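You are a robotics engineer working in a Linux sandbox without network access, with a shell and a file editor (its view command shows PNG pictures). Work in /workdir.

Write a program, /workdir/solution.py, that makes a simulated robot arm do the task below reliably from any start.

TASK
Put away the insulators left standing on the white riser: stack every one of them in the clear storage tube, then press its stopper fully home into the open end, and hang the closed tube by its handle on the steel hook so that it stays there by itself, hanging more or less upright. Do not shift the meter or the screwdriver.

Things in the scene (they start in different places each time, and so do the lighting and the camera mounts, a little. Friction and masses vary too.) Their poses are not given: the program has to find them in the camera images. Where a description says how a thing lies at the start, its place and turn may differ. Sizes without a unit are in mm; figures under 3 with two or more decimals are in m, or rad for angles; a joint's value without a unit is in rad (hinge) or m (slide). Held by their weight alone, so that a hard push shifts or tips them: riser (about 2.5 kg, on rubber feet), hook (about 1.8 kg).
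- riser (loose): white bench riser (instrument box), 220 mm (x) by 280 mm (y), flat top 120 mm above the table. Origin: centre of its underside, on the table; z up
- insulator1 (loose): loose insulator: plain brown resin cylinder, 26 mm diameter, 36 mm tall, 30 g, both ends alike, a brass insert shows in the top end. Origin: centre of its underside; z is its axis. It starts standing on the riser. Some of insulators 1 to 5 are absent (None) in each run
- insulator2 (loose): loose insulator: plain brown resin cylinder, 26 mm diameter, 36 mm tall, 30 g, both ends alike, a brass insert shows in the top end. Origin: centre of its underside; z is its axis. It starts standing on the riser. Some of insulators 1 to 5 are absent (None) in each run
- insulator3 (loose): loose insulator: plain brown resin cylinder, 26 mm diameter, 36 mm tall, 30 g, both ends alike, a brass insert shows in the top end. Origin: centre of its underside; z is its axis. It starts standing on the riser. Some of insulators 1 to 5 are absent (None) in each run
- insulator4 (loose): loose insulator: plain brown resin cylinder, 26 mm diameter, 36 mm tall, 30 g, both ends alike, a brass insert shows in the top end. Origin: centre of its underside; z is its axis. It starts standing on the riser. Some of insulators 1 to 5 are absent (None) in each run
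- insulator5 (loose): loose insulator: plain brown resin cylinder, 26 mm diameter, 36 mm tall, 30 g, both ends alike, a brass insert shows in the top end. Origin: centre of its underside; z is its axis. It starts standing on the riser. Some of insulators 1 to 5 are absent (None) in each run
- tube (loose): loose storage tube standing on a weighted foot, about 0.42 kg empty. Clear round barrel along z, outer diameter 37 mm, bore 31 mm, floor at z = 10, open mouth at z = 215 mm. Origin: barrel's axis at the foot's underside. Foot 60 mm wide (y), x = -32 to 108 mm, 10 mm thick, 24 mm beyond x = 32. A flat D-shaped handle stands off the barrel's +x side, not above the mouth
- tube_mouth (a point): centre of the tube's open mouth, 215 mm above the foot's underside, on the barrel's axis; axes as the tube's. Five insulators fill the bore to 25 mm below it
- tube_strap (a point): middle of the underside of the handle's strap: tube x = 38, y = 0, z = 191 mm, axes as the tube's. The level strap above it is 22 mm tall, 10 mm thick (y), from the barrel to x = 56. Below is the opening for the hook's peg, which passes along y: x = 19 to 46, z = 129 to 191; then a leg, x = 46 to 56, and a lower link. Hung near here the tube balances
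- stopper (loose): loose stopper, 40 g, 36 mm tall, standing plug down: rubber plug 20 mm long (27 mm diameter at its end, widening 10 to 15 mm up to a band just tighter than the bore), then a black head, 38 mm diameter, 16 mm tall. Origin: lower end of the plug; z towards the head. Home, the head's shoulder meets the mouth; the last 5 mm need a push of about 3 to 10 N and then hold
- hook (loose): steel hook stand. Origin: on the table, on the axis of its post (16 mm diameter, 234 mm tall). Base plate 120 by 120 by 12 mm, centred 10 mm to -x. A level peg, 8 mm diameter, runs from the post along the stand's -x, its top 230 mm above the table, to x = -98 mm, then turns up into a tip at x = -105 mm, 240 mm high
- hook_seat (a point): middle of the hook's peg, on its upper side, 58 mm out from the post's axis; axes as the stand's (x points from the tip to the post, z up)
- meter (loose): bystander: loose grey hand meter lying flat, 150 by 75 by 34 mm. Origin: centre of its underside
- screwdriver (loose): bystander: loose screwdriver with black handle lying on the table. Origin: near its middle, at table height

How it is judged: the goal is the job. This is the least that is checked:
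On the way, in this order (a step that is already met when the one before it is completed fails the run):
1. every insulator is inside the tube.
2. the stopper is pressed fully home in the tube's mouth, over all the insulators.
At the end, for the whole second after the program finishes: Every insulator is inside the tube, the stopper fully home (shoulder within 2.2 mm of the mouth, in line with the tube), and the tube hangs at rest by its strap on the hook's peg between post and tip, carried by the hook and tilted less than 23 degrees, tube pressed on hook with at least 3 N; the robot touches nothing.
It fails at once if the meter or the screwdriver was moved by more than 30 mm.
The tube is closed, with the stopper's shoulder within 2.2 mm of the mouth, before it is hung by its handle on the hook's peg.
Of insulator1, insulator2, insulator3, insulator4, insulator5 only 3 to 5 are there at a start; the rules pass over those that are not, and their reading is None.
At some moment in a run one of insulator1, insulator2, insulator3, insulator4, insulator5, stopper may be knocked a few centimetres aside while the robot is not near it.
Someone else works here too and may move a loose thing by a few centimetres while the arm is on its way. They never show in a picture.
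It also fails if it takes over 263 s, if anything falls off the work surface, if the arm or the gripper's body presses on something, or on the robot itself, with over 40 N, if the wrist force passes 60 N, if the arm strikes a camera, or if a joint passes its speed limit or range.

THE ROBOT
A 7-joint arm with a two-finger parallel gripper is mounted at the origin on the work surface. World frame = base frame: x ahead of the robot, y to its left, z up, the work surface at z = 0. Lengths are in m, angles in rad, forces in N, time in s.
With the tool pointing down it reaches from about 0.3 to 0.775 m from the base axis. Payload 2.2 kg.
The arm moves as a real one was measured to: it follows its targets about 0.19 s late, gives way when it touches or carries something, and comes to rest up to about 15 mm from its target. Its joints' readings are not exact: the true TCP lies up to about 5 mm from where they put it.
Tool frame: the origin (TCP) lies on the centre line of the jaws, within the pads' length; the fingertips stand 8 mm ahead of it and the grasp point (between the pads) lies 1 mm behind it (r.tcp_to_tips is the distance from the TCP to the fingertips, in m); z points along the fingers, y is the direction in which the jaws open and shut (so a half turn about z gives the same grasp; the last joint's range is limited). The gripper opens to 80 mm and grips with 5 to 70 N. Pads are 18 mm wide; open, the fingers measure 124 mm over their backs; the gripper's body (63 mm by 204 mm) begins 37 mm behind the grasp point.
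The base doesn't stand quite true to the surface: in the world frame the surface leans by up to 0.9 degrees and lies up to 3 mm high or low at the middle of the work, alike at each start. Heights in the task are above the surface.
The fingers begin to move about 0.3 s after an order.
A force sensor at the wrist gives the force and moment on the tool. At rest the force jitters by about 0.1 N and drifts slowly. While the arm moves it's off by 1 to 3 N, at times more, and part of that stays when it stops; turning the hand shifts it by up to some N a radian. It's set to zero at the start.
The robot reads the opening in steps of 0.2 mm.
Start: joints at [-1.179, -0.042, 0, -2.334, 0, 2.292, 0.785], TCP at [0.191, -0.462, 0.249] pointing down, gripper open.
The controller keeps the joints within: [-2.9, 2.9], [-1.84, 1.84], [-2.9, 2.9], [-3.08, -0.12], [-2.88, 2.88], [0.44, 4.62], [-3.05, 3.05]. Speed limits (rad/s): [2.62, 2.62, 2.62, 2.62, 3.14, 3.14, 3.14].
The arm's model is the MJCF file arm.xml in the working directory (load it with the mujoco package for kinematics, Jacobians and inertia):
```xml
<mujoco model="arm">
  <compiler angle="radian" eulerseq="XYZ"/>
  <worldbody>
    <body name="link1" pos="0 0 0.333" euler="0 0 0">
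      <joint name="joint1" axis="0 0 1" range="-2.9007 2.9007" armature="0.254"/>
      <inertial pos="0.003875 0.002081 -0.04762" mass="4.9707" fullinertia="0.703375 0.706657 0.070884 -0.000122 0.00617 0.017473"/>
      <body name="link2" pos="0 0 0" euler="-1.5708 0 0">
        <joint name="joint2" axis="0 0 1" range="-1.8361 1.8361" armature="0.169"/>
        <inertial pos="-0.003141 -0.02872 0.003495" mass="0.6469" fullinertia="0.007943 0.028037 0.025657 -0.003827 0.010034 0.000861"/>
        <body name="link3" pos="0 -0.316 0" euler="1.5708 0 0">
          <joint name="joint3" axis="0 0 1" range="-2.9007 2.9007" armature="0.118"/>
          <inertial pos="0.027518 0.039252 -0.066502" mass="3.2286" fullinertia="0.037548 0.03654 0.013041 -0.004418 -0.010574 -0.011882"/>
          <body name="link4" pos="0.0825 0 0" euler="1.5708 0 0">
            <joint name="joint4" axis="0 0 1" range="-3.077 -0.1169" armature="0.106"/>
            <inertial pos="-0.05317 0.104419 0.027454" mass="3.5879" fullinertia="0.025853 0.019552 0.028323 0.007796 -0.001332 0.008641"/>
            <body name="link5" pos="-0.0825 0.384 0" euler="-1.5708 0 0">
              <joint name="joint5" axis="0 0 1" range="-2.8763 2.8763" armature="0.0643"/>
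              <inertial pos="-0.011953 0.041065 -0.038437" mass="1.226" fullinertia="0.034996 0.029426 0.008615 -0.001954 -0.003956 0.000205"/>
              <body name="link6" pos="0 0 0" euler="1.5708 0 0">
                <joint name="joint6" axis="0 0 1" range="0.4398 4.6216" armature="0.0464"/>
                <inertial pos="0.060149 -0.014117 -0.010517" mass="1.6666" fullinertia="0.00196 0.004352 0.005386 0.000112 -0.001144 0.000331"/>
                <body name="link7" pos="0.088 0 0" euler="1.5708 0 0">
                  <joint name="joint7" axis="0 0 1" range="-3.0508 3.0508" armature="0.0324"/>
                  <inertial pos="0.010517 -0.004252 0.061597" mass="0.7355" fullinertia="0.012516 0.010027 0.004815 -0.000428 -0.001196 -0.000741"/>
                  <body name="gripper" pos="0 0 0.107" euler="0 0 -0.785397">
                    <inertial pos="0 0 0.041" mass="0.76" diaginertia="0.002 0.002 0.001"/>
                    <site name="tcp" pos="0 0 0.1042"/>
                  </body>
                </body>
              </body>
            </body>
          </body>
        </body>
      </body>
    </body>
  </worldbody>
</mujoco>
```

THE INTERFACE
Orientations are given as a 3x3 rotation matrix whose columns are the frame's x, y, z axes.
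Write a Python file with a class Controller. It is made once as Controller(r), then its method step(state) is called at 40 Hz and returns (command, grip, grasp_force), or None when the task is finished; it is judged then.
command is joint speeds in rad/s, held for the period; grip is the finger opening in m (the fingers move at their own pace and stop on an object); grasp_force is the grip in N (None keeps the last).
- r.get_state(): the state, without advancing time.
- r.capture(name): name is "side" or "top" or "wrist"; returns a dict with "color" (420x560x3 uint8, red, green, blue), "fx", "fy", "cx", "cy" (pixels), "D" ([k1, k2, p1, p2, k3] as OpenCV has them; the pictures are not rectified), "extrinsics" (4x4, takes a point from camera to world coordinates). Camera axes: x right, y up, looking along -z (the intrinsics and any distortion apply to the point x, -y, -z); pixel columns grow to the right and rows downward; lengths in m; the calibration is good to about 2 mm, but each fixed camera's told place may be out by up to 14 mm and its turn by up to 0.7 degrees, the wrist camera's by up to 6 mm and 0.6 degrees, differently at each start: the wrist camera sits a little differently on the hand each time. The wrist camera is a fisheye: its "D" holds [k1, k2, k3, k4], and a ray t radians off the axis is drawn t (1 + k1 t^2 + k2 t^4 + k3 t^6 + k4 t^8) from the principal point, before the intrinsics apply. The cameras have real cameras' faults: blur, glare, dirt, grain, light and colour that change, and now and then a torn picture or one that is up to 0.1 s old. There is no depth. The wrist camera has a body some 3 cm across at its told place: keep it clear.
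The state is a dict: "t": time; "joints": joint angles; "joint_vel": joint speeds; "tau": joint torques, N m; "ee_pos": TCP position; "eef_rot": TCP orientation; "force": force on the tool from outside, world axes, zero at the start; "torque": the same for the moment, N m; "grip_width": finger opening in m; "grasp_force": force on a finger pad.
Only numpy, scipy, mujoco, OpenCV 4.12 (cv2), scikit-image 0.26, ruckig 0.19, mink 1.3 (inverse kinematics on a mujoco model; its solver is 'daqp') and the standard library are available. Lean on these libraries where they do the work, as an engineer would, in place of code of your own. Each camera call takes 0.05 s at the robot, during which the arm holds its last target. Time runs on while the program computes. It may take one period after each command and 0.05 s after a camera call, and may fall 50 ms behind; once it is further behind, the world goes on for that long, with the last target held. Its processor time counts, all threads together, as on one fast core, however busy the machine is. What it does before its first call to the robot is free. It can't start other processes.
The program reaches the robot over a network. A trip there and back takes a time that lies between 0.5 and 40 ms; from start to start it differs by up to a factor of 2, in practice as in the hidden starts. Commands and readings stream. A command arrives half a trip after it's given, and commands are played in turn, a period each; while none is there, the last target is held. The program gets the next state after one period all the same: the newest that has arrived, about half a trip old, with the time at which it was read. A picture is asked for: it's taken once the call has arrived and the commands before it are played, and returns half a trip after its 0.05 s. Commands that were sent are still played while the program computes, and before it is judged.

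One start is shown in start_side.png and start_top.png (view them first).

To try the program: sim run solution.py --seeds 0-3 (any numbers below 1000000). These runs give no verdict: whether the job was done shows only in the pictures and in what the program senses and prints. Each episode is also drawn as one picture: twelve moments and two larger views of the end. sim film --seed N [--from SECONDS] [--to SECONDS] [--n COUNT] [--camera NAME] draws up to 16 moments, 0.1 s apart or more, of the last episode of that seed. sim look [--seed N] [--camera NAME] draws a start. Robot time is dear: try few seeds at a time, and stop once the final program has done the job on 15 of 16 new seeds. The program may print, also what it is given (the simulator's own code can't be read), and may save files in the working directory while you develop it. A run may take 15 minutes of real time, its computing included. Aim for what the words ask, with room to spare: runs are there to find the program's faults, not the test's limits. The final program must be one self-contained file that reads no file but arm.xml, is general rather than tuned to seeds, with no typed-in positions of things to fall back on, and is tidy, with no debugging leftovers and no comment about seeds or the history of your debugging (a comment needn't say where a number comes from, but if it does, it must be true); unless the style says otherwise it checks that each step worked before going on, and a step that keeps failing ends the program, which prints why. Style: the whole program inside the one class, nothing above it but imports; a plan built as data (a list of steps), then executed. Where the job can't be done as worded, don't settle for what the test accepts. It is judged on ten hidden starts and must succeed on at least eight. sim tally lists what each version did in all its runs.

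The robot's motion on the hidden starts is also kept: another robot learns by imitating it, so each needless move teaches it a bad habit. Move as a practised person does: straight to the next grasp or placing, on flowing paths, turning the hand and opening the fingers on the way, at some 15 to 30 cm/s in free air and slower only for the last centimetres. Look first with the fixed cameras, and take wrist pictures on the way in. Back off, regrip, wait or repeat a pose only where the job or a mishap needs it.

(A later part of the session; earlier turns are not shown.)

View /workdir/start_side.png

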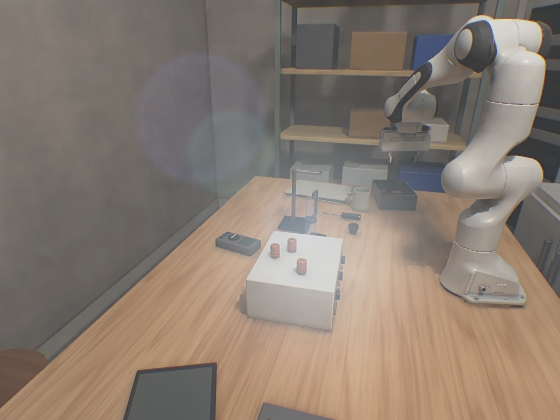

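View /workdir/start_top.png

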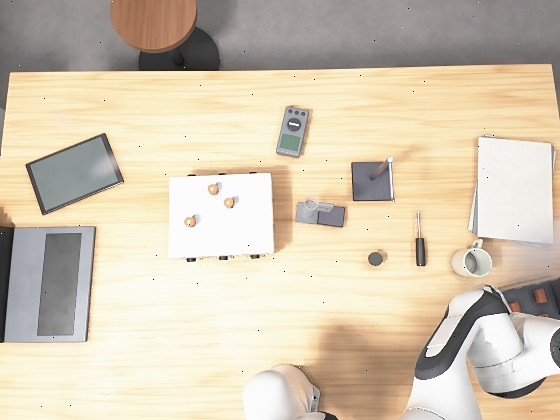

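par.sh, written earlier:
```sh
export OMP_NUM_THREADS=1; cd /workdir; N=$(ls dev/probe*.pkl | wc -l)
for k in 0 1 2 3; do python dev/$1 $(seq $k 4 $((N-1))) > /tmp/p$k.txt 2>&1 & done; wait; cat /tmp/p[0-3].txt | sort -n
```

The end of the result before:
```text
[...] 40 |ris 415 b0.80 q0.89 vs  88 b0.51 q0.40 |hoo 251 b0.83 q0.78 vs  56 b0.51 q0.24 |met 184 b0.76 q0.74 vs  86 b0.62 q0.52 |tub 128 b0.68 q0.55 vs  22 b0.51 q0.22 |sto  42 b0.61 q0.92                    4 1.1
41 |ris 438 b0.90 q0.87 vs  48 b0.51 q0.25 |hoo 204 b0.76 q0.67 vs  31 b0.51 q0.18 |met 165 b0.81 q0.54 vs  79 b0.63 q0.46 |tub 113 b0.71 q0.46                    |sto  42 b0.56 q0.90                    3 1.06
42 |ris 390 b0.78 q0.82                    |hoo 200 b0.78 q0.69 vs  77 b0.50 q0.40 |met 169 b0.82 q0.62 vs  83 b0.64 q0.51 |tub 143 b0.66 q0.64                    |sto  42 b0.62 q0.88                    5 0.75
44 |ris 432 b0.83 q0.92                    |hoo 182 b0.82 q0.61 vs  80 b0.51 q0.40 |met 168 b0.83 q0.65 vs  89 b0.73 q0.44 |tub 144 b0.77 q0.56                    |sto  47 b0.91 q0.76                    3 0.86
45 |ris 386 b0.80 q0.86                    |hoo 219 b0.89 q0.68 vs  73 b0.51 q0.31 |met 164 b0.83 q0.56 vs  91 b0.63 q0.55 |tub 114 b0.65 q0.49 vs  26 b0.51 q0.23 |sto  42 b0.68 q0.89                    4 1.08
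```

```bash
cd /workdir && cat > dev/sv3.py <<'E'
from rp import *
from scipy.ndimage import gaussian_filter
L=[]
for i in map(int,sys.argv[1:]):
    st,d=pickle.load(open(f'dev/probe{i}.pkl','rb')); c=Controller(R(st,d)); pic=c.photo('top'); s=f'{i:2d}'
    for name,face in c.FACES.items():
        places, grey = c.from_above(pic, face.height)
        yaws = [0.0] if name == "stopper" else np.arange(0, np.pi / (1 + (face.ways == 4)), 0.13)
        stencils = [c.stencil(face.size, yaw, name == "stopper") for yaw in yaws]
        grey = np.pad(grey, len(stencils[0]) // 2, mode="edge")
        scores = np.array([cv2.matchTemplate(grey, stencil, cv2.TM_CCORR).ravel() for stencil in stencils])
        score=np.where(c.vacant(places), scores.max(0), -np.inf)
        a,b=c.peaks(places,score,2,.06); y=yaws[scores[:,a].argmax()]
        s+=f' |{name[:3]} {score[a]:.2f} {places[a]} vs {score[b]/score[a]:.2f}'
        c.add_thing(name,name,*(places[a]-face.middle*np.array([np.cos(y),np.sin(y)])),y)
    print(s)
E
bash dev/par.sh sv3.py
```

```text
 0 |ris 0.21 [0.57 0.19] vs 0.99 |hoo 0.33 [ 0.68 -0.22] vs 0.54 |met 0.30 [ 0.77 -0.  ] vs 0.62 |tub 0.29 [ 0.59 -0.07] vs 0.64 |sto 0.28 [ 0.52 -0.23] vs 0.63
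 1 |ris 0.24 [0.43 0.19] vs 0.79 |hoo 0.31 [ 0.54 -0.3 ] vs 0.58 |met 0.32 [0.73 0.01] vs 0.71 |tub 0.31 [ 0.63 -0.12] vs 0.59 |sto 0.27 [ 0.52 -0.11] vs 0.66
 2 |ris 0.31 [0.54 0.3 ] vs 0.72 |hoo 0.33 [ 0.68 -0.2 ] vs 0.59 |met 0.32 [0.77 0.  ] vs 0.67 |tub 0.37 [ 0.47 -0.13] vs 0.54 |sto 0.24 [ 0.46 -0.32] vs 0.84
 3 |ris 0.34 [0.52 0.14] vs 0.65 |hoo 0.28 [ 0.58 -0.36] vs 0.63 |met 0.30 [ 0.76 -0.05] vs 0.68 |tub 0.23 [ 0.62 -0.17] vs 0.77 |sto 0.18 [0.44 0.55] vs 0.91
 4 |ris 0.29 [0.6  0.19] vs 0.85 |hoo 0.29 [ 0.59 -0.31] vs 0.71 |met 0.35 [ 0.75 -0.06] vs 0.72 |tub 0.31 [ 0.59 -0.13] vs 0.68 |sto 0.24 [ 0.42 -0.13] vs 0.88
 5 |ris 0.17 [0.31 0.61] vs 0.88 |hoo 0.29 [ 0.7  -0.16] vs 0.51 |met 0.24 [ 0.69 -0.02] vs 0.70 |tub 0.25 [ 0.51 -0.02] vs 0.61 |sto 0.24 [ 0.46 -0.16] vs 0.72
 6 |ris 0.27 [0.59 0.13] vs 0.80 |hoo 0.28 [ 0.59 -0.33] vs 0.72 |met 0.32 [ 0.8  -0.16] vs 0.76 |tub 0.28 [ 0.52 -0.11] vs 0.72 |sto 0.24 [ 0.43 -0.24] vs 0.85
 7 |ris 0.30 [0.43 0.34] vs 0.79 |hoo 0.35 [ 0.6  -0.36] vs 0.55 |met 0.30 [ 0.76 -0.02] vs 0.73 |tub 0.33 [ 0.61 -0.05] vs 0.59 |sto 0.26 [ 0.45 -0.32] vs 0.77
 8 |ris 0.20 [ 0.54 -0.62] vs 0.81 |hoo 0.26 [ 0.59 -0.37] vs 0.51 |met 0.24 [ 0.75 -0.05] vs 0.70 |tub 0.25 [ 0.53 -0.07] vs 0.65 |sto 0.25 [ 0.35 -0.36] vs 0.68
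 9 |ris 0.27 [0.41 0.29] vs 0.87 |hoo 0.24 [ 0.62 -0.26] vs 0.80 |met 0.35 [ 0.69 -0.04] vs 0.66 |tub 0.31 [ 0.51 -0.07] vs 0.64 |sto 0.19 [0.45 0.55] vs 0.99
10 |ris 0.30 [0.56 0.21] vs 0.72 |hoo 0.34 [ 0.64 -0.23] vs 0.59 |met 0.36 [ 0.72 -0.03] vs 0.66 |tub 0.30 [ 0.44 -0.08] vs 0.68 |sto 0.26 [ 0.4 -0.2] vs 0.72
11 |ris 0.19 [0.5  0.19] vs 0.74 |hoo 0.22 [ 0.6  -0.28] vs 0.66 |met 0.16 [ 0.51 -0.13] vs 0.90 |tub 0.15 [0.41 0.61] vs 0.93 |sto 0.17 [ 0.33 -0.31] vs 0.75
12 |ris 0.28 [0.61 0.17] vs 0.83 |hoo 0.31 [ 0.66 -0.21] vs 0.63 |met 0.34 [ 0.75 -0.06] vs 0.66 |tub 0.34 [ 0.52 -0.05] vs 0.59 |sto 0.23 [ 0.41 -0.17] vs 0.82
13 |ris 0.17 [0.32 0.62] vs 0.95 |hoo 0.34 [ 0.67 -0.28] vs 0.41 |met 0.28 [ 0.72 -0.02] vs 0.75 |tub 0.31 [ 0.54 -0.11] vs 0.51 |sto 0.26 [ 0.37 -0.27] vs 0.70
14 |ris 0.23 [0.63 0.15] vs 0.92 |hoo 0.25 [ 0.57 -0.35] vs 0.71 |met 0.29 [ 0.74 -0.09] vs 0.75 |tub 0.28 [ 0.58 -0.13] vs 0.65 |sto 0.28 [ 0.44 -0.13] vs 0.63
15 |ris 0.20 [0.31 0.62] vs 0.96 |hoo 0.30 [ 0.63 -0.17] vs 0.61 |met 0.30 [ 0.76 -0.01] vs 0.69 |tub 0.30 [ 0.48 -0.02] vs 0.61 |sto 0.27 [ 0.49 -0.33] vs 0.65
16 |ris 0.24 [0.59 0.22] vs 0.71 |hoo 0.24 [ 0.62 -0.29] vs 0.71 |met 0.29 [0.77 0.01] vs 0.71 |tub 0.29 [ 0.62 -0.08] vs 0.61 |sto 0.21 [ 0.44 -0.22] vs 0.77
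17 |ris 0.30 [0.51 0.14] vs 0.74 |hoo 0.31 [ 0.6  -0.28] vs 0.61 |met 0.32 [ 0.72 -0.02] vs 0.74 |tub 0.31 [ 0.56 -0.1 ] vs 0.63 |sto 0.22 [ 0.36 -0.21] vs 0.85
18 |ris 0.28 [0.45 0.25] vs 0.75 |hoo 0.34 [ 0.61 -0.35] vs 0.52 |met 0.31 [ 0.76 -0.06] vs 0.70 |tub 0.32 [ 0.48 -0.09] vs 0.62 |sto 0.25 [ 0.5  -0.25] vs 0.76
19 |ris 0.27 [0.62 0.13] vs 0.82 |hoo 0.25 [ 0.66 -0.3 ] vs 0.72 |met 0.28 [ 0.85 -0.02] vs 0.77 |tub 0.30 [ 0.58 -0.14] vs 0.64 |sto 0.24 [ 0.53 -0.24] vs 0.70
20 |ris 0.24 [0.54 0.27] vs 0.84 |hoo 0.28 [ 0.61 -0.27] vs 0.60 |met 0.24 [0.77 0.  ] vs 0.85 |tub 0.26 [ 0.46 -0.05] vs 0.65 |sto 0.20 [ 0.41 -0.23] vs 0.84
21 |ris 0.28 [0.5  0.25] vs 0.78 |hoo 0.31 [ 0.6  -0.14] vs 0.59 |met 0.27 [0.69 0.01] vs 0.81 |tub 0.29 [0.46 0.01] vs 0.64 |sto 0.23 [ 0.4  -0.33] vs 0.79
22 |ris 0.25 [0.57 0.12] vs 0.77 |hoo 0.28 [ 0.6  -0.26] vs 0.58 |met 0.25 [ 0.77 -0.02] vs 0.79 |tub 0.26 [ 0.45 -0.12] vs 0.65 |sto 0.24 [ 0.41 -0.21] vs 0.65
23 |ris 0.19 [ 0.52 -0.63] vs 0.92 |hoo 0.32 [ 0.63 -0.28] vs 0.54 |met 0.26 [ 0.71 -0.04] vs 0.81 |tub 0.28 [ 0.48 -0.16] vs 0.62 |sto 0.21 [ 0.42 -0.09] vs 0.90
24 |ris 0.30 [0.49 0.22] vs 0.72 |hoo 0.31 [ 0.57 -0.21] vs 0.62 |met 0.30 [ 0.75 -0.01] vs 0.79 |tub 0.27 [ 0.6  -0.04] vs 0.72 |sto 0.22 [ 0.41 -0.23] vs 0.83
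25 |ris 0.27 [0.56 0.22] vs 0.85 |hoo 0.28 [ 0.55 -0.38] vs 0.65 |met 0.27 [ 0.74 -0.03] vs 0.75 |tub 0.28 [ 0.61 -0.11] vs 0.67 |sto 0.26 [ 0.51 -0.28] vs 0.99
26 |ris 0.29 [0.52 0.14] vs 0.86 |hoo 0.28 [ 0.65 -0.21] vs 0.65 |met 0.25 [ 0.73 -0.06] vs 0.84 |tub 0.29 [ 0.47 -0.11] vs 0.66 |sto 0.28 [ 0.53 -0.37] vs 0.75
27 |ris 0.12 [ 0.51 -0.62] vs 0.98 |hoo 0.21 [ 0.64 -0.29] vs 0.51 |met 0.14 [ 0.7  -0.01] vs 0.72 |tub 0.12 [ 0.41 -0.38] vs 0.92 |sto 0.19 [ 0.44 -0.2 ] vs 0.67
28 |ris 0.32 [0.49 0.12] vs 0.72 |hoo 0.33 [ 0.55 -0.39] vs 0.59 |met 0.34 [ 0.73 -0.06] vs 0.65 |tub 0.37 [ 0.55 -0.11] vs 0.54 |sto 0.26 [ 0.55 -0.2 ] vs 0.74
29 |ris 0.29 [0.57 0.31] vs 0.64 |hoo 0.28 [ 0.65 -0.2 ] vs 0.60 |met 0.24 [ 0.74 -0.04] vs 0.86 |tub 0.25 [ 0.48 -0.09] vs 0.68 |sto 0.24 [ 0.36 -0.22] vs 0.69
30 |ris 0.26 [0.45 0.27] vs 0.82 |hoo 0.31 [ 0.55 -0.25] vs 0.66 |met 0.32 [ 0.71 -0.  ] vs 0.76 |tub 0.30 [ 0.63 -0.11] vs 0.68 |sto 0.23 [ 0.41 -0.11] vs 0.85
31 |ris 0.33 [0.54 0.27] vs 0.71 |hoo 0.31 [ 0.66 -0.2 ] vs 0.64 |met 0.34 [0.74 0.01] vs 0.71 |tub 0.31 [ 0.53 -0.01] vs 0.64 |sto 0.26 [ 0.42 -0.3 ] vs 0.75
32 |ris 0.28 [0.59 0.23] vs 0.76 |hoo 0.32 [ 0.59 -0.23] vs 0.56 |met 0.30 [ 0.85 -0.15] vs 0.70 |tub 0.34 [ 0.59 -0.04] vs 0.54 |sto 0.26 [ 0.41 -0.16] vs 0.69
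33 |ris 0.28 [0.54 0.22] vs 0.86 |hoo 0.31 [ 0.57 -0.18] vs 0.59 |met 0.32 [ 0.72 -0.02] vs 0.66 |tub 0.33 [ 0.44 -0.03] vs 0.59 |sto 0.23 [ 0.42 -0.22] vs 0.91
34 |ris 0.18 [0.3 0.6] vs 0.85 |hoo 0.31 [ 0.6  -0.25] vs 0.41 |met 0.25 [0.74 0.01] vs 0.87 |tub 0.25 [ 0.59 -0.04] vs 0.55 |sto 0.27 [ 0.46 -0.25] vs 0.77
35 |ris 0.34 [0.43 0.26] vs 0.56 |hoo 0.31 [ 0.61 -0.33] vs 0.64 |met 0.32 [ 0.73 -0.05] vs 0.75 |tub 0.33 [0.57 0.04] vs 0.62 |sto 0.27 [0.54 0.42] vs 0.96
36 |ris 0.27 [0.46 0.26] vs 0.82 |hoo 0.31 [ 0.61 -0.21] vs 0.58 |met 0.31 [ 0.72 -0.04] vs 0.72 |tub 0.29 [ 0.54 -0.03] vs 0.65 |sto 0.24 [ 0.4  -0.16] vs 0.74
37 |ris 0.26 [0.5 0.3] vs 0.69 |hoo 0.35 [ 0.59 -0.36] vs 0.49 |met 0.34 [ 0.72 -0.04] vs 0.62 |tub 0.31 [ 0.45 -0.02] vs 0.56 |sto 0.25 [ 0.5  -0.25] vs 0.62
38 |ris 0.32 [0.47 0.17] vs 0.70 |hoo 0.31 [ 0.71 -0.21] vs 0.61 |met 0.28 [ 0.85 -0.07] vs 0.82 |tub 0.31 [ 0.59 -0.07] vs 0.64 |sto 0.26 [ 0.51 -0.27] vs 0.76
39 |ris 0.21 [0.5  0.18] vs 0.89 |hoo 0.30 [ 0.7  -0.16] vs 0.49 |met 0.29 [0.72 0.  ] vs 0.73 |tub 0.26 [ 0.53 -0.08] vs 0.60 |sto 0.24 [ 0.51 -0.35] vs 0.76
40 |ris 0.30 [0.5  0.28] vs 0.72 |hoo 0.29 [ 0.55 -0.22] vs 0.61 |met 0.30 [ 0.71 -0.06] vs 0.70 |tub 0.27 [ 0.53 -0.02] vs 0.77 |sto 0.23 [ 0.34 -0.25] vs 0.83
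41 |ris 0.25 [0.57 0.19] vs 0.88 |hoo 0.34 [ 0.61 -0.3 ] vs 0.52 |met 0.32 [ 0.73 -0.05] vs 0.59 |tub 0.28 [ 0.59 -0.12] vs 0.65 |sto 0.24 [ 0.37 -0.31] vs 0.74
42 |ris 0.28 [0.43 0.27] vs 0.73 |hoo 0.27 [ 0.57 -0.35] vs 0.67 |met 0.32 [ 0.75 -0.02] vs 0.67 |tub 0.31 [0.56 0.03] vs 0.58 |sto 0.22 [0.56 0.3 ] vs 0.97
43 |ris 0.24 [0.48 0.16] vs 0.85 |hoo 0.29 [ 0.6  -0.27] vs 0.62 |met 0.26 [ 0.75 -0.04] vs 0.77 |tub 0.28 [ 0.43 -0.09] vs 0.66 |sto 0.24 [ 0.49 -0.23] vs 0.76
44 |ris 0.18 [0.53 0.19] vs 0.89 |hoo 0.26 [ 0.63 -0.24] vs 0.54 |met 0.25 [ 0.73 -0.  ] vs 0.80 |tub 0.27 [ 0.55 -0.04] vs 0.56 |sto 0.26 [ 0.45 -0.19] vs 0.61
45 |ris 0.32 [0.59 0.17] vs 0.64 |hoo 0.34 [ 0.58 -0.32] vs 0.56 |met 0.35 [ 0.75 -0.02] vs 0.64 |tub 0.31 [ 0.48 -0.05] vs 0.63 |sto 0.22 [ 0.42 -0.09] vs 0.89
```

```bash
cd /workdir && cat > /tmp/e.py <<'E'
import sys; sys.path.insert(0,'dev')
import edit
from edit import *
meth('from_above','''
    def from_above(self, picture, height, mix):
        """Places on a grid over the arm's reach, and a mix of the colour seen at each."""
        x, y = np.meshgrid(np.arange(0.15, 0.95, self.CELL), np.arange(-0.7, 0.7, self.CELL))
        colour = self.sample(picture.image, self.project(picture, np.dstack([x, y, 0 * x + height])))
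        return np.c_[x.ravel(), y.ravel()], np.log(colour + 10) @ np.float32(mix)
''')
rep('self.from_above(picture, 0.02)','self.from_above(picture, 0.02, self.GREY_ON_WOOD)')
rep('''    GREY_ON_WOOD = (-1.0, 0.0, 1.0)
''','''    GREY_ON_WOOD = (-1.0, 0.0, 0.9)
    WHITE_ON_WOOD = (-0.7, 0.0, 1.0)
''')
meth('find','''
    def find(self, picture, name):
        """Looks for a thing anywhere within reach in a top picture, and adds it if it is there."""
        solids, found = self.solids(picture), []
        for standing_out, R, p in self.candidates(picture, name):
            base = self.align(self.tinted(picture, self.GREY_ON_WOOD), self.shapes[f"{name} base"], R, p,
                              [0.004, 0.004, 0.001, 0.001, 0.001, 0.05], solids, spreads=(2, 1.4, 1))
            for start in [(R, p), (base.R, base.p)] if base else []:
                for pose in self.lookalikes(name, *start):
                    if match := self.fit(picture, name, *pose, solids):
                        match.bq=standing_out
                        found.append((self.likelihood(picture, name, match) + 60 * standing_out, match))
        self.dbg=found
        best = max(found, key=lambda pair: pair[0], default=(0.0, None))[1]
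        if not self.convincing(best, name, -0.15):
            return False
        self.add_thing(name, name, *best.p[:2], np.arctan2(best.R[1, 0], best.R[0, 0]))
        return self.absorb(picture, name, best)

    def candidates(self, picture, name):
        """Poses at which a thing's plainest face stands out on all four sides, the best rated 1."""
        face = self.FACES[name]
        places, shade = self.from_above(picture, face.height,
                                        self.WHITE_ON_WOOD if name == "riser" else self.GREY_ON_WOOD)
        yaws = [0.0] if name == "stopper" else np.arange(0, np.pi / (1 + (face.ways == 4)), 0.13)
        stencils = np.array([self.stencil(face.size, yaw, name == "stopper") for yaw in yaws])
        padded = np.pad(shade, stencils.shape[-1] // 2, mode="edge")
        patches = np.lib.stride_tricks.sliding_window_view(padded, stencils.shape[-2:])
        scores = np.array([cv2.matchTemplate(padded, sides.sum(0), cv2.TM_CCORR).ravel() for sides in stencils])
        rated = []
        for i in self.peaks(places, np.where(self.vacant(places), scores.max(0), -np.inf), 15, 0.04):
            k = scores[:, i].argmax()
            sides = (stencils[k] * patches[np.unravel_index(i, shade.shape)]).sum((1, 2))
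            R, p = self.stand(*places[i], yaws[k])
            rated.append((sides.min() + 0.1 * sides.mean(), R, p - face.middle * R[:, 0]))
        rated.sort(key=lambda candidate: -candidate[0])
        self.dbg2=rated
        return [(rating / rated[0][0], R, p) for rating, R, p in rated[:3] if rating > 0.35 * rated[0][0]]
''')
meth('stencil','''
    def stencil(self, size, yaw, round_):
        """For each side of a face, a filter that compares a band just inside it with one just outside."""
        half = int(np.hypot(*size) / 2 / self.CELL) + 4
        x, y = np.meshgrid(*[np.arange(-half, half + 1) * self.CELL] * 2)
        along, across = x * np.cos(yaw) + y * np.sin(yaw), y * np.cos(yaw) - x * np.sin(yaw)
        beyond = np.array([along - size[0] / 2, -along - size[0] / 2, across - size[1] / 2, -across - size[1] / 2])
        outside = np.hypot(x, y) - size[0] / 2 if round_ else beyond.max(0)
        inner, outer = ((beyond == beyond.max(0)) * np.exp(-0.5 * ((outside - band) / 0.004) ** 2)
                        for band in (-0.007, 0.007))
        return np.float32(inner / inner.sum((1, 2), keepdims=True) - outer / outer.sum((1, 2), keepdims=True))
''')
rep('''match.quality *= contrast[0] < -0.2''','''match.quality *= contrast[0] < -0.2 or contrast @ self.GREY_ON_WOOD > 0.1''')
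save()
E
python /tmp/e.py; cat > dev/sv2.py <<'E'
from rp import *
out={}
for i in map(int,sys.argv[1:]):
    st,d=pickle.load(open(f'dev/probe{i}.pkl','rb')); c=Controller(R(st,d)); pic=c.photo('top'); s=f'{i:2d}'; t=time.process_time()
    for n in c.FACES:
        ok=c.find(pic,n); F=sorted(c.dbg,key=lambda f:-f[0])
        if not ok: s+=f' |{n[:3]} NONE'; continue
        b=F[0]; mid=lambda m:m.p+c.FACES[n].middle*m.R[:,0]
        o=[f for f in F if np.linalg.norm(mid(f[1])-mid(b[1]))>.03]
        s+=f' |{n[:3]} {b[0]:3.0f} b{b[1].bq:.1f} q{b[1].quality:.2f} r{c.dbg2[1][0]/c.dbg2[0][0]:4.1f}'+(f' vs{o[0][0]:4.0f}' if o else ' '*7)
    if 'riser' in c.things: c.find_insulators(pic)
    print(s,len(c.insulators()),round(time.process_time()-t,2))
E
bash dev/par.sh sv2.py
```

```text
 0 |ris 212 b1.0 q0.70 r 0.2        |hoo 234 b1.0 q0.79 r 0.2        |met 153 b1.0 q0.57 r 0.6 vs  46 |tub  97 b1.0 q0.38 r 0.4 vs  -6 |sto  87 b1.0 q0.90 r 0.5 vs  30 5 1.15
 1 |ris 247 b1.0 q0.79 r 0.1        |hoo 175 b1.0 q0.62 r 0.4 vs  53 |met 173 b1.0 q0.71 r 0.5 vs  65 |tub 155 b1.0 q0.60 r 0.4 vs -18 |sto  85 b1.0 q0.90 r 0.5 vs  29 5 1.25
 2 |ris 245 b1.0 q0.79 r 0.1        |hoo 192 b1.0 q0.70 r 0.1        |met 150 b1.0 q0.67 r 0.4 vs  61 |tub 113 b1.0 q0.45 r 0.2        |sto  89 b1.0 q0.87 r 0.8 vs  45 5 1.01
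 3 |ris 269 b1.0 q0.87 r 0.1        |hoo 200 b1.0 q0.66 r 0.2        |met 140 b1.0 q0.57 r 0.3        |tub 153 b1.0 q0.60 r 0.4 vs   7 |sto  85 b1.0 q0.88 r 0.8 vs  53 5 1.06
 4 |ris 248 b1.0 q0.82 r 0.1        |hoo 189 b1.0 q0.68 r 0.3        |met 147 b1.0 q0.50 r 0.4 vs  49 |tub 144 b1.0 q0.55 r 0.5 vs  14 |sto  87 b1.0 q0.93 r 0.4 vs  24 5 1.24
 5 |ris 211 b1.0 q0.70 r 0.2        |hoo 235 b1.0 q0.81 r 0.1        |met 157 b1.0 q0.64 r 0.5 vs  78 |tub 144 b1.0 q0.59 r 0.5 vs -13 |sto  86 b1.0 q0.90 r 0.6 vs  39 5 1.06
 6 |ris 240 b1.0 q0.79 r 0.1        |hoo 202 b1.0 q0.69 r 0.2        |met 138 b1.0 q0.48 r 0.6 vs  74 |tub 143 b1.0 q0.57 r 0.3        |sto  87 b1.0 q0.91 r 0.5 vs  31 3 0.98
 7 |ris 273 b1.0 q0.84 r 0.1        |hoo 210 b1.0 q0.70 r 0.2        |met 168 b1.0 q0.68 r 0.8 vs  99 |tub 151 b1.0 q0.57 r 0.3        |sto  91 b1.0 q0.90 r 0.5 vs  33 4 0.84
 8 |ris 226 b1.0 q0.76 r 0.3        |hoo 246 b1.0 q0.81 r 0.2        |met 147 b1.0 q0.65 r 0.5 vs  76 |tub 133 b1.0 q0.55 r 0.5 vs  51 |sto  90 b1.0 q0.87 r 0.6 vs  44 3 1.01
 9 |ris 246 b1.0 q0.77 r 0.2        |hoo 161 b1.0 q0.66 r 0.4 vs  29 |met 161 b1.0 q0.63 r 0.5 vs  38 |tub 127 b1.0 q0.51 r 0.3        |sto  87 b1.0 q0.88 r 0.4 vs  28 4 1.11
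10 |ris 287 b1.0 q0.91 r 0.1        |hoo 217 b1.0 q0.72 r 0.2        |met 160 b1.0 q0.65 r 0.3        |tub 126 b1.0 q0.51 r 0.3        |sto  85 b1.0 q0.88 r 0.6 vs  42 3 1.01
11 |ris 272 b1.0 q0.88 r 0.1        |hoo 239 b1.0 q0.80 r 0.5 vs  34 |met 145 b1.0 q0.55 r 0.8 vs  72 |tub 163 b1.0 q0.67 r 0.3        |sto  88 b1.0 q0.91 r 0.6 vs  38 5 0.81
12 |ris 246 b1.0 q0.80 r 0.1        |hoo 227 b1.0 q0.76 r 0.1        |met 146 b1.0 q0.50 r 0.5 vs  66 |tub 108 b1.0 q0.43 r 0.3        |sto  87 b1.0 q0.93 r 0.5 vs  44 4 0.92
13 |ris 272 b1.0 q0.88 r 0.2        |hoo 187 b1.0 q0.73 r 0.1        |met 165 b1.0 q0.69 r 0.7 vs  78 |tub 120 b1.0 q0.47 r 0.3        |sto  84 b1.0 q0.84 r 0.6 vs  41 3 0.96
14 |ris 249 b1.0 q0.81 r 0.3        |hoo 204 b1.0 q0.78 r 0.6 vs  43 |met 179 b1.0 q0.74 r 0.6 vs  73 |tub 160 b1.0 q0.64 r 0.3        |sto  85 b1.0 q0.88 r 0.4 vs  33 5 1.06
15 |ris 237 b1.0 q0.79 r 0.1        |hoo 207 b1.0 q0.71 r 0.1        |met 160 b1.0 q0.63 r 0.7 vs  75 |tub 128 b1.0 q0.52 r 0.1        |sto  74 b1.0 q0.58 r 0.5 vs  36 3 0.72
16 |ris 229 b1.0 q0.76 r 0.1        |hoo 195 b1.0 q0.65 r 0.2        |met 146 b1.0 q0.59 r 0.5 vs  60 |tub 141 b1.0 q0.58 r 0.5 vs  36 |sto  84 b1.0 q0.85 r 0.5 vs  28 3 0.77
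17 |ris 291 b1.0 q0.92 r 0.1        |hoo 212 b1.0 q0.77 r 0.1        |met 174 b1.0 q0.75 r 0.4 vs  66 |tub 133 b1.0 q0.53 r 0.3        |sto  86 b1.0 q0.87 r 0.5 vs  34 3 0.9
18 |ris 242 b1.0 q0.77 r 0.1        |hoo 191 b1.0 q0.64 r 0.2        |met 162 b1.0 q0.65 r 0.6 vs  88 |tub 131 b1.0 q0.52 r 0.4 vs  28 |sto  86 b1.0 q0.89 r 0.4 vs  25 5 1.01
19 |ris 246 b1.0 q0.80 r 0.1        |hoo 195 b1.0 q0.71 r 0.3        |met 151 b1.0 q0.54 r 0.5 vs  68 |tub 154 b1.0 q0.61 r 0.5 vs  34 |sto  88 b1.0 q0.91 r 0.5 vs  33 3 1.0
20 |ris 208 b1.0 q0.68 r 0.3        |hoo 221 b1.0 q0.73 r 0.2        |met 161 b1.0 q0.74 r 0.6 vs  67 |tub 127 b1.0 q0.52 r 0.3        |sto  89 b1.0 q0.93 r 0.5 vs  30 4 0.8
21 |ris 190 b1.0 q0.65 r 0.1        |hoo 190 b1.0 q0.66 r 0.1        |met 158 b1.0 q0.69 r 0.3        |tub 143 b1.0 q0.57 r 0.3        |sto  90 b1.0 q0.92 r 0.6 vs  33 3 0.93
22 |ris 207 b1.0 q0.70 r 0.1        |hoo 205 b1.0 q0.68 r 0.1        |met 148 b1.0 q0.55 r 0.6 vs  53 |tub 133 b1.0 q0.53 r 0.3        |sto  88 b1.0 q0.92 r 0.5 vs  36 4 1.0
23 |ris 271 b1.0 q0.86 r 0.2        |hoo 193 b1.0 q0.64 r 0.2        |met 131 b0.8 q0.63 r 0.8 vs  93 |tub 111 b1.0 q0.47 r 0.4 vs   2 |sto  83 b1.0 q0.85 r 0.6 vs  34 3 1.07
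24 |ris 230 b1.0 q0.74 r 0.1        |hoo 186 b1.0 q0.75 r 0.3        |met 163 b1.0 q0.66 r 0.6 vs  47 |tub 134 b1.0 q0.55 r 0.2        |sto  88 b1.0 q0.92 r 0.6        4 1.02
25 |ris 243 b1.0 q0.78 r 0.2        |hoo 210 b1.0 q0.69 r 0.3        |met 155 b1.0 q0.62 r 0.4 vs  82 |tub 138 b1.0 q0.60 r 0.2        |sto  89 b1.0 q0.90 r 0.4 vs  29 5 0.98
26 |ris 271 b1.0 q0.86 r 0.2        |hoo 195 b1.0 q0.67 r 0.2        |met 159 b1.0 q0.70 r 0.7 vs  78 |tub 110 b1.0 q0.43 r 0.2        |sto  85 b1.0 q0.78 r 0.5 vs  27 5 1.11
27 |ris 237 b1.0 q0.77 r 0.5 vs  23 |hoo 146 b1.0 q0.55 r 0.2        |met  73 b0.9 q0.27 r 0.9 vs  53 |tub  74 b1.0 q0.34 r 0.6 vs   5 |sto  81 b1.0 q0.79 r 0.6 vs  40 0 0.92
28 |ris 253 b1.0 q0.82 r 0.2        |hoo 227 b1.0 q0.73 r 0.2        |met 176 b1.0 q0.70 r 0.4 vs  34 |tub 126 b1.0 q0.49 r 0.4 vs  23 |sto  87 b1.0 q0.92 r 0.6 vs  42 5 1.11
29 |ris 206 b1.0 q0.68 r 0.1        |hoo 214 b1.0 q0.72 r 0.2        |met 175 b1.0 q0.75 r 0.5 vs  55 |tub 111 b1.0 q0.46 r 0.3        |sto  83 b1.0 q0.82 r 0.6 vs  35 4 0.95
30 |ris 306 b1.0 q0.94 r 0.2        |hoo 214 b1.0 q0.72 r 0.2        |met 158 b1.0 q0.62 r 0.4 vs  60 |tub 150 b1.0 q0.60 r 0.4 vs  -4 |sto  83 b1.0 q0.84 r 0.6 vs  44 3 1.04
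31 |ris 234 b1.0 q0.76 r 0.1        |hoo 223 b1.0 q0.75 r 0.2        |met 166 b1.0 q0.73 r 0.5 vs  63 |tub 119 b1.0 q0.46 r 0.3        |sto  88 b1.0 q0.88 r 0.5 vs  39 3 1.05
32 |ris 261 b1.0 q0.85 r 0.1        |hoo 218 b1.0 q0.74 r 0.1        |met 149 b1.0 q0.54 r 0.7 vs  50 |tub  86 b1.0 q0.34 r 0.4 vs  -4 |sto  84 b1.0 q0.86 r 0.5 vs  36 5 1.05
33 |ris 298 b1.0 q0.93 r 0.1        |hoo 177 b1.0 q0.62 r 0.1        |met 155 b1.0 q0.62 r 0.3        |tub 127 b1.0 q0.50 r 0.2        |sto  85 b1.0 q0.85 r 0.4 vs  34 4 0.95
34 |ris 282 b1.0 q0.89 r 0.1        |hoo 190 b1.0 q0.64 r 0.1        |met 133 b1.0 q0.56 r 0.8 vs  63 |tub 118 b1.0 q0.49 r 0.4 vs -11 |sto  85 b1.0 q0.88 r 0.5 vs  34 4 0.96
35 |ris 308 b1.0 q0.93 r 0.1        |hoo 202 b1.0 q0.66 r 0.2        |met 171 b1.0 q0.67 r 0.5 vs  59 |tub 107 b1.0 q0.43 r 0.4 vs  23 |sto  83 b1.0 q0.77 r 0.5 vs  40 4 1.06
36 |ris 241 b1.0 q0.78 r 0.1        |hoo 208 b1.0 q0.69 r 0.1        |met 142 b1.0 q0.49 r 0.4 vs  61 |tub 124 b1.0 q0.50 r 0.5 vs  24 |sto  83 b1.0 q0.83 r 0.5 vs  35 5 1.27
37 |ris 234 b1.0 q0.75 r 0.1        |hoo 195 b1.0 q0.66 r 0.3        |met 165 b1.0 q0.66 r 0.6 vs  73 |tub 135 b1.0 q0.54 r 0.3        |sto  86 b1.0 q0.86 r 0.5 vs  37 3 1.07
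38 |ris 247 b1.0 q0.79 r 0.3        |hoo 204 b1.0 q0.69 r 0.1        |met 143 b1.0 q0.57 r 0.7 vs  75 |tub 128 b1.0 q0.56 r 0.2        |sto  88 b1.0 q0.88 r 0.3        5 1.07
39 |ris 237 b1.0 q0.78 r 0.2        |hoo 205 b1.0 q0.71 r 0.2        |met 155 b1.0 q0.60 r 0.6 vs  76 |tub 122 b1.0 q0.49 r 0.4 vs  -9 |sto  91 b1.0 q0.90 r 0.4 vs  33 4 1.07
40 |ris 283 b1.0 q0.89 r 0.1        |hoo 226 b1.0 q0.78 r 0.1        |met 177 b1.0 q0.74 r 0.5 vs  65 |tub 133 b1.0 q0.57 r 0.3        |sto  88 b1.0 q0.92 r 0.5 vs  31 4 0.76
41 |ris 275 b1.0 q0.87 r 0.2        |hoo 190 b1.0 q0.67 r 0.1        |met 154 b1.0 q0.56 r 0.3        |tub 115 b1.0 q0.47 r 0.4 vs  13 |sto  90 b1.0 q0.90 r 0.5 vs  37 4 1.2
42 |ris 263 b1.0 q0.83 r 0.1        |hoo 192 b1.0 q0.72 r 0.3        |met 164 b1.0 q0.69 r 0.5 vs  68 |tub 151 b1.0 q0.63 r 0.3        |sto  88 b1.0 q0.88 r 0.7 vs  42 5 0.94
43 |ris 234 b1.0 q0.76 r 0.2        |hoo 214 b1.0 q0.71 r 0.2        |met 167 b1.0 q0.75 r 0.7 vs  95 |tub 135 b1.0 q0.53 r 0.3        |sto  85 b1.0 q0.86 r 0.5 vs  31 4 0.73
44 |ris 292 b1.0 q0.92 r 0.2        |hoo 197 b1.0 q0.65 r 0.1        |met 150 b1.0 q0.65 r 0.9 vs  79 |tub 140 b1.0 q0.56 r 0.3        |sto  80 b1.0 q0.76 r 0.4 vs  32 3 0.86
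45 |ris 263 b1.0 q0.86 r 0.3        |hoo 181 b1.0 q0.68 r 0.2        |met 148 b1.0 q0.56 r 0.5 vs  64 |tub 126 b1.0 q0.50 r 0.4 vs  -8 |sto  86 b1.0 q0.89 r 0.5 vs  34 4 0.88
```

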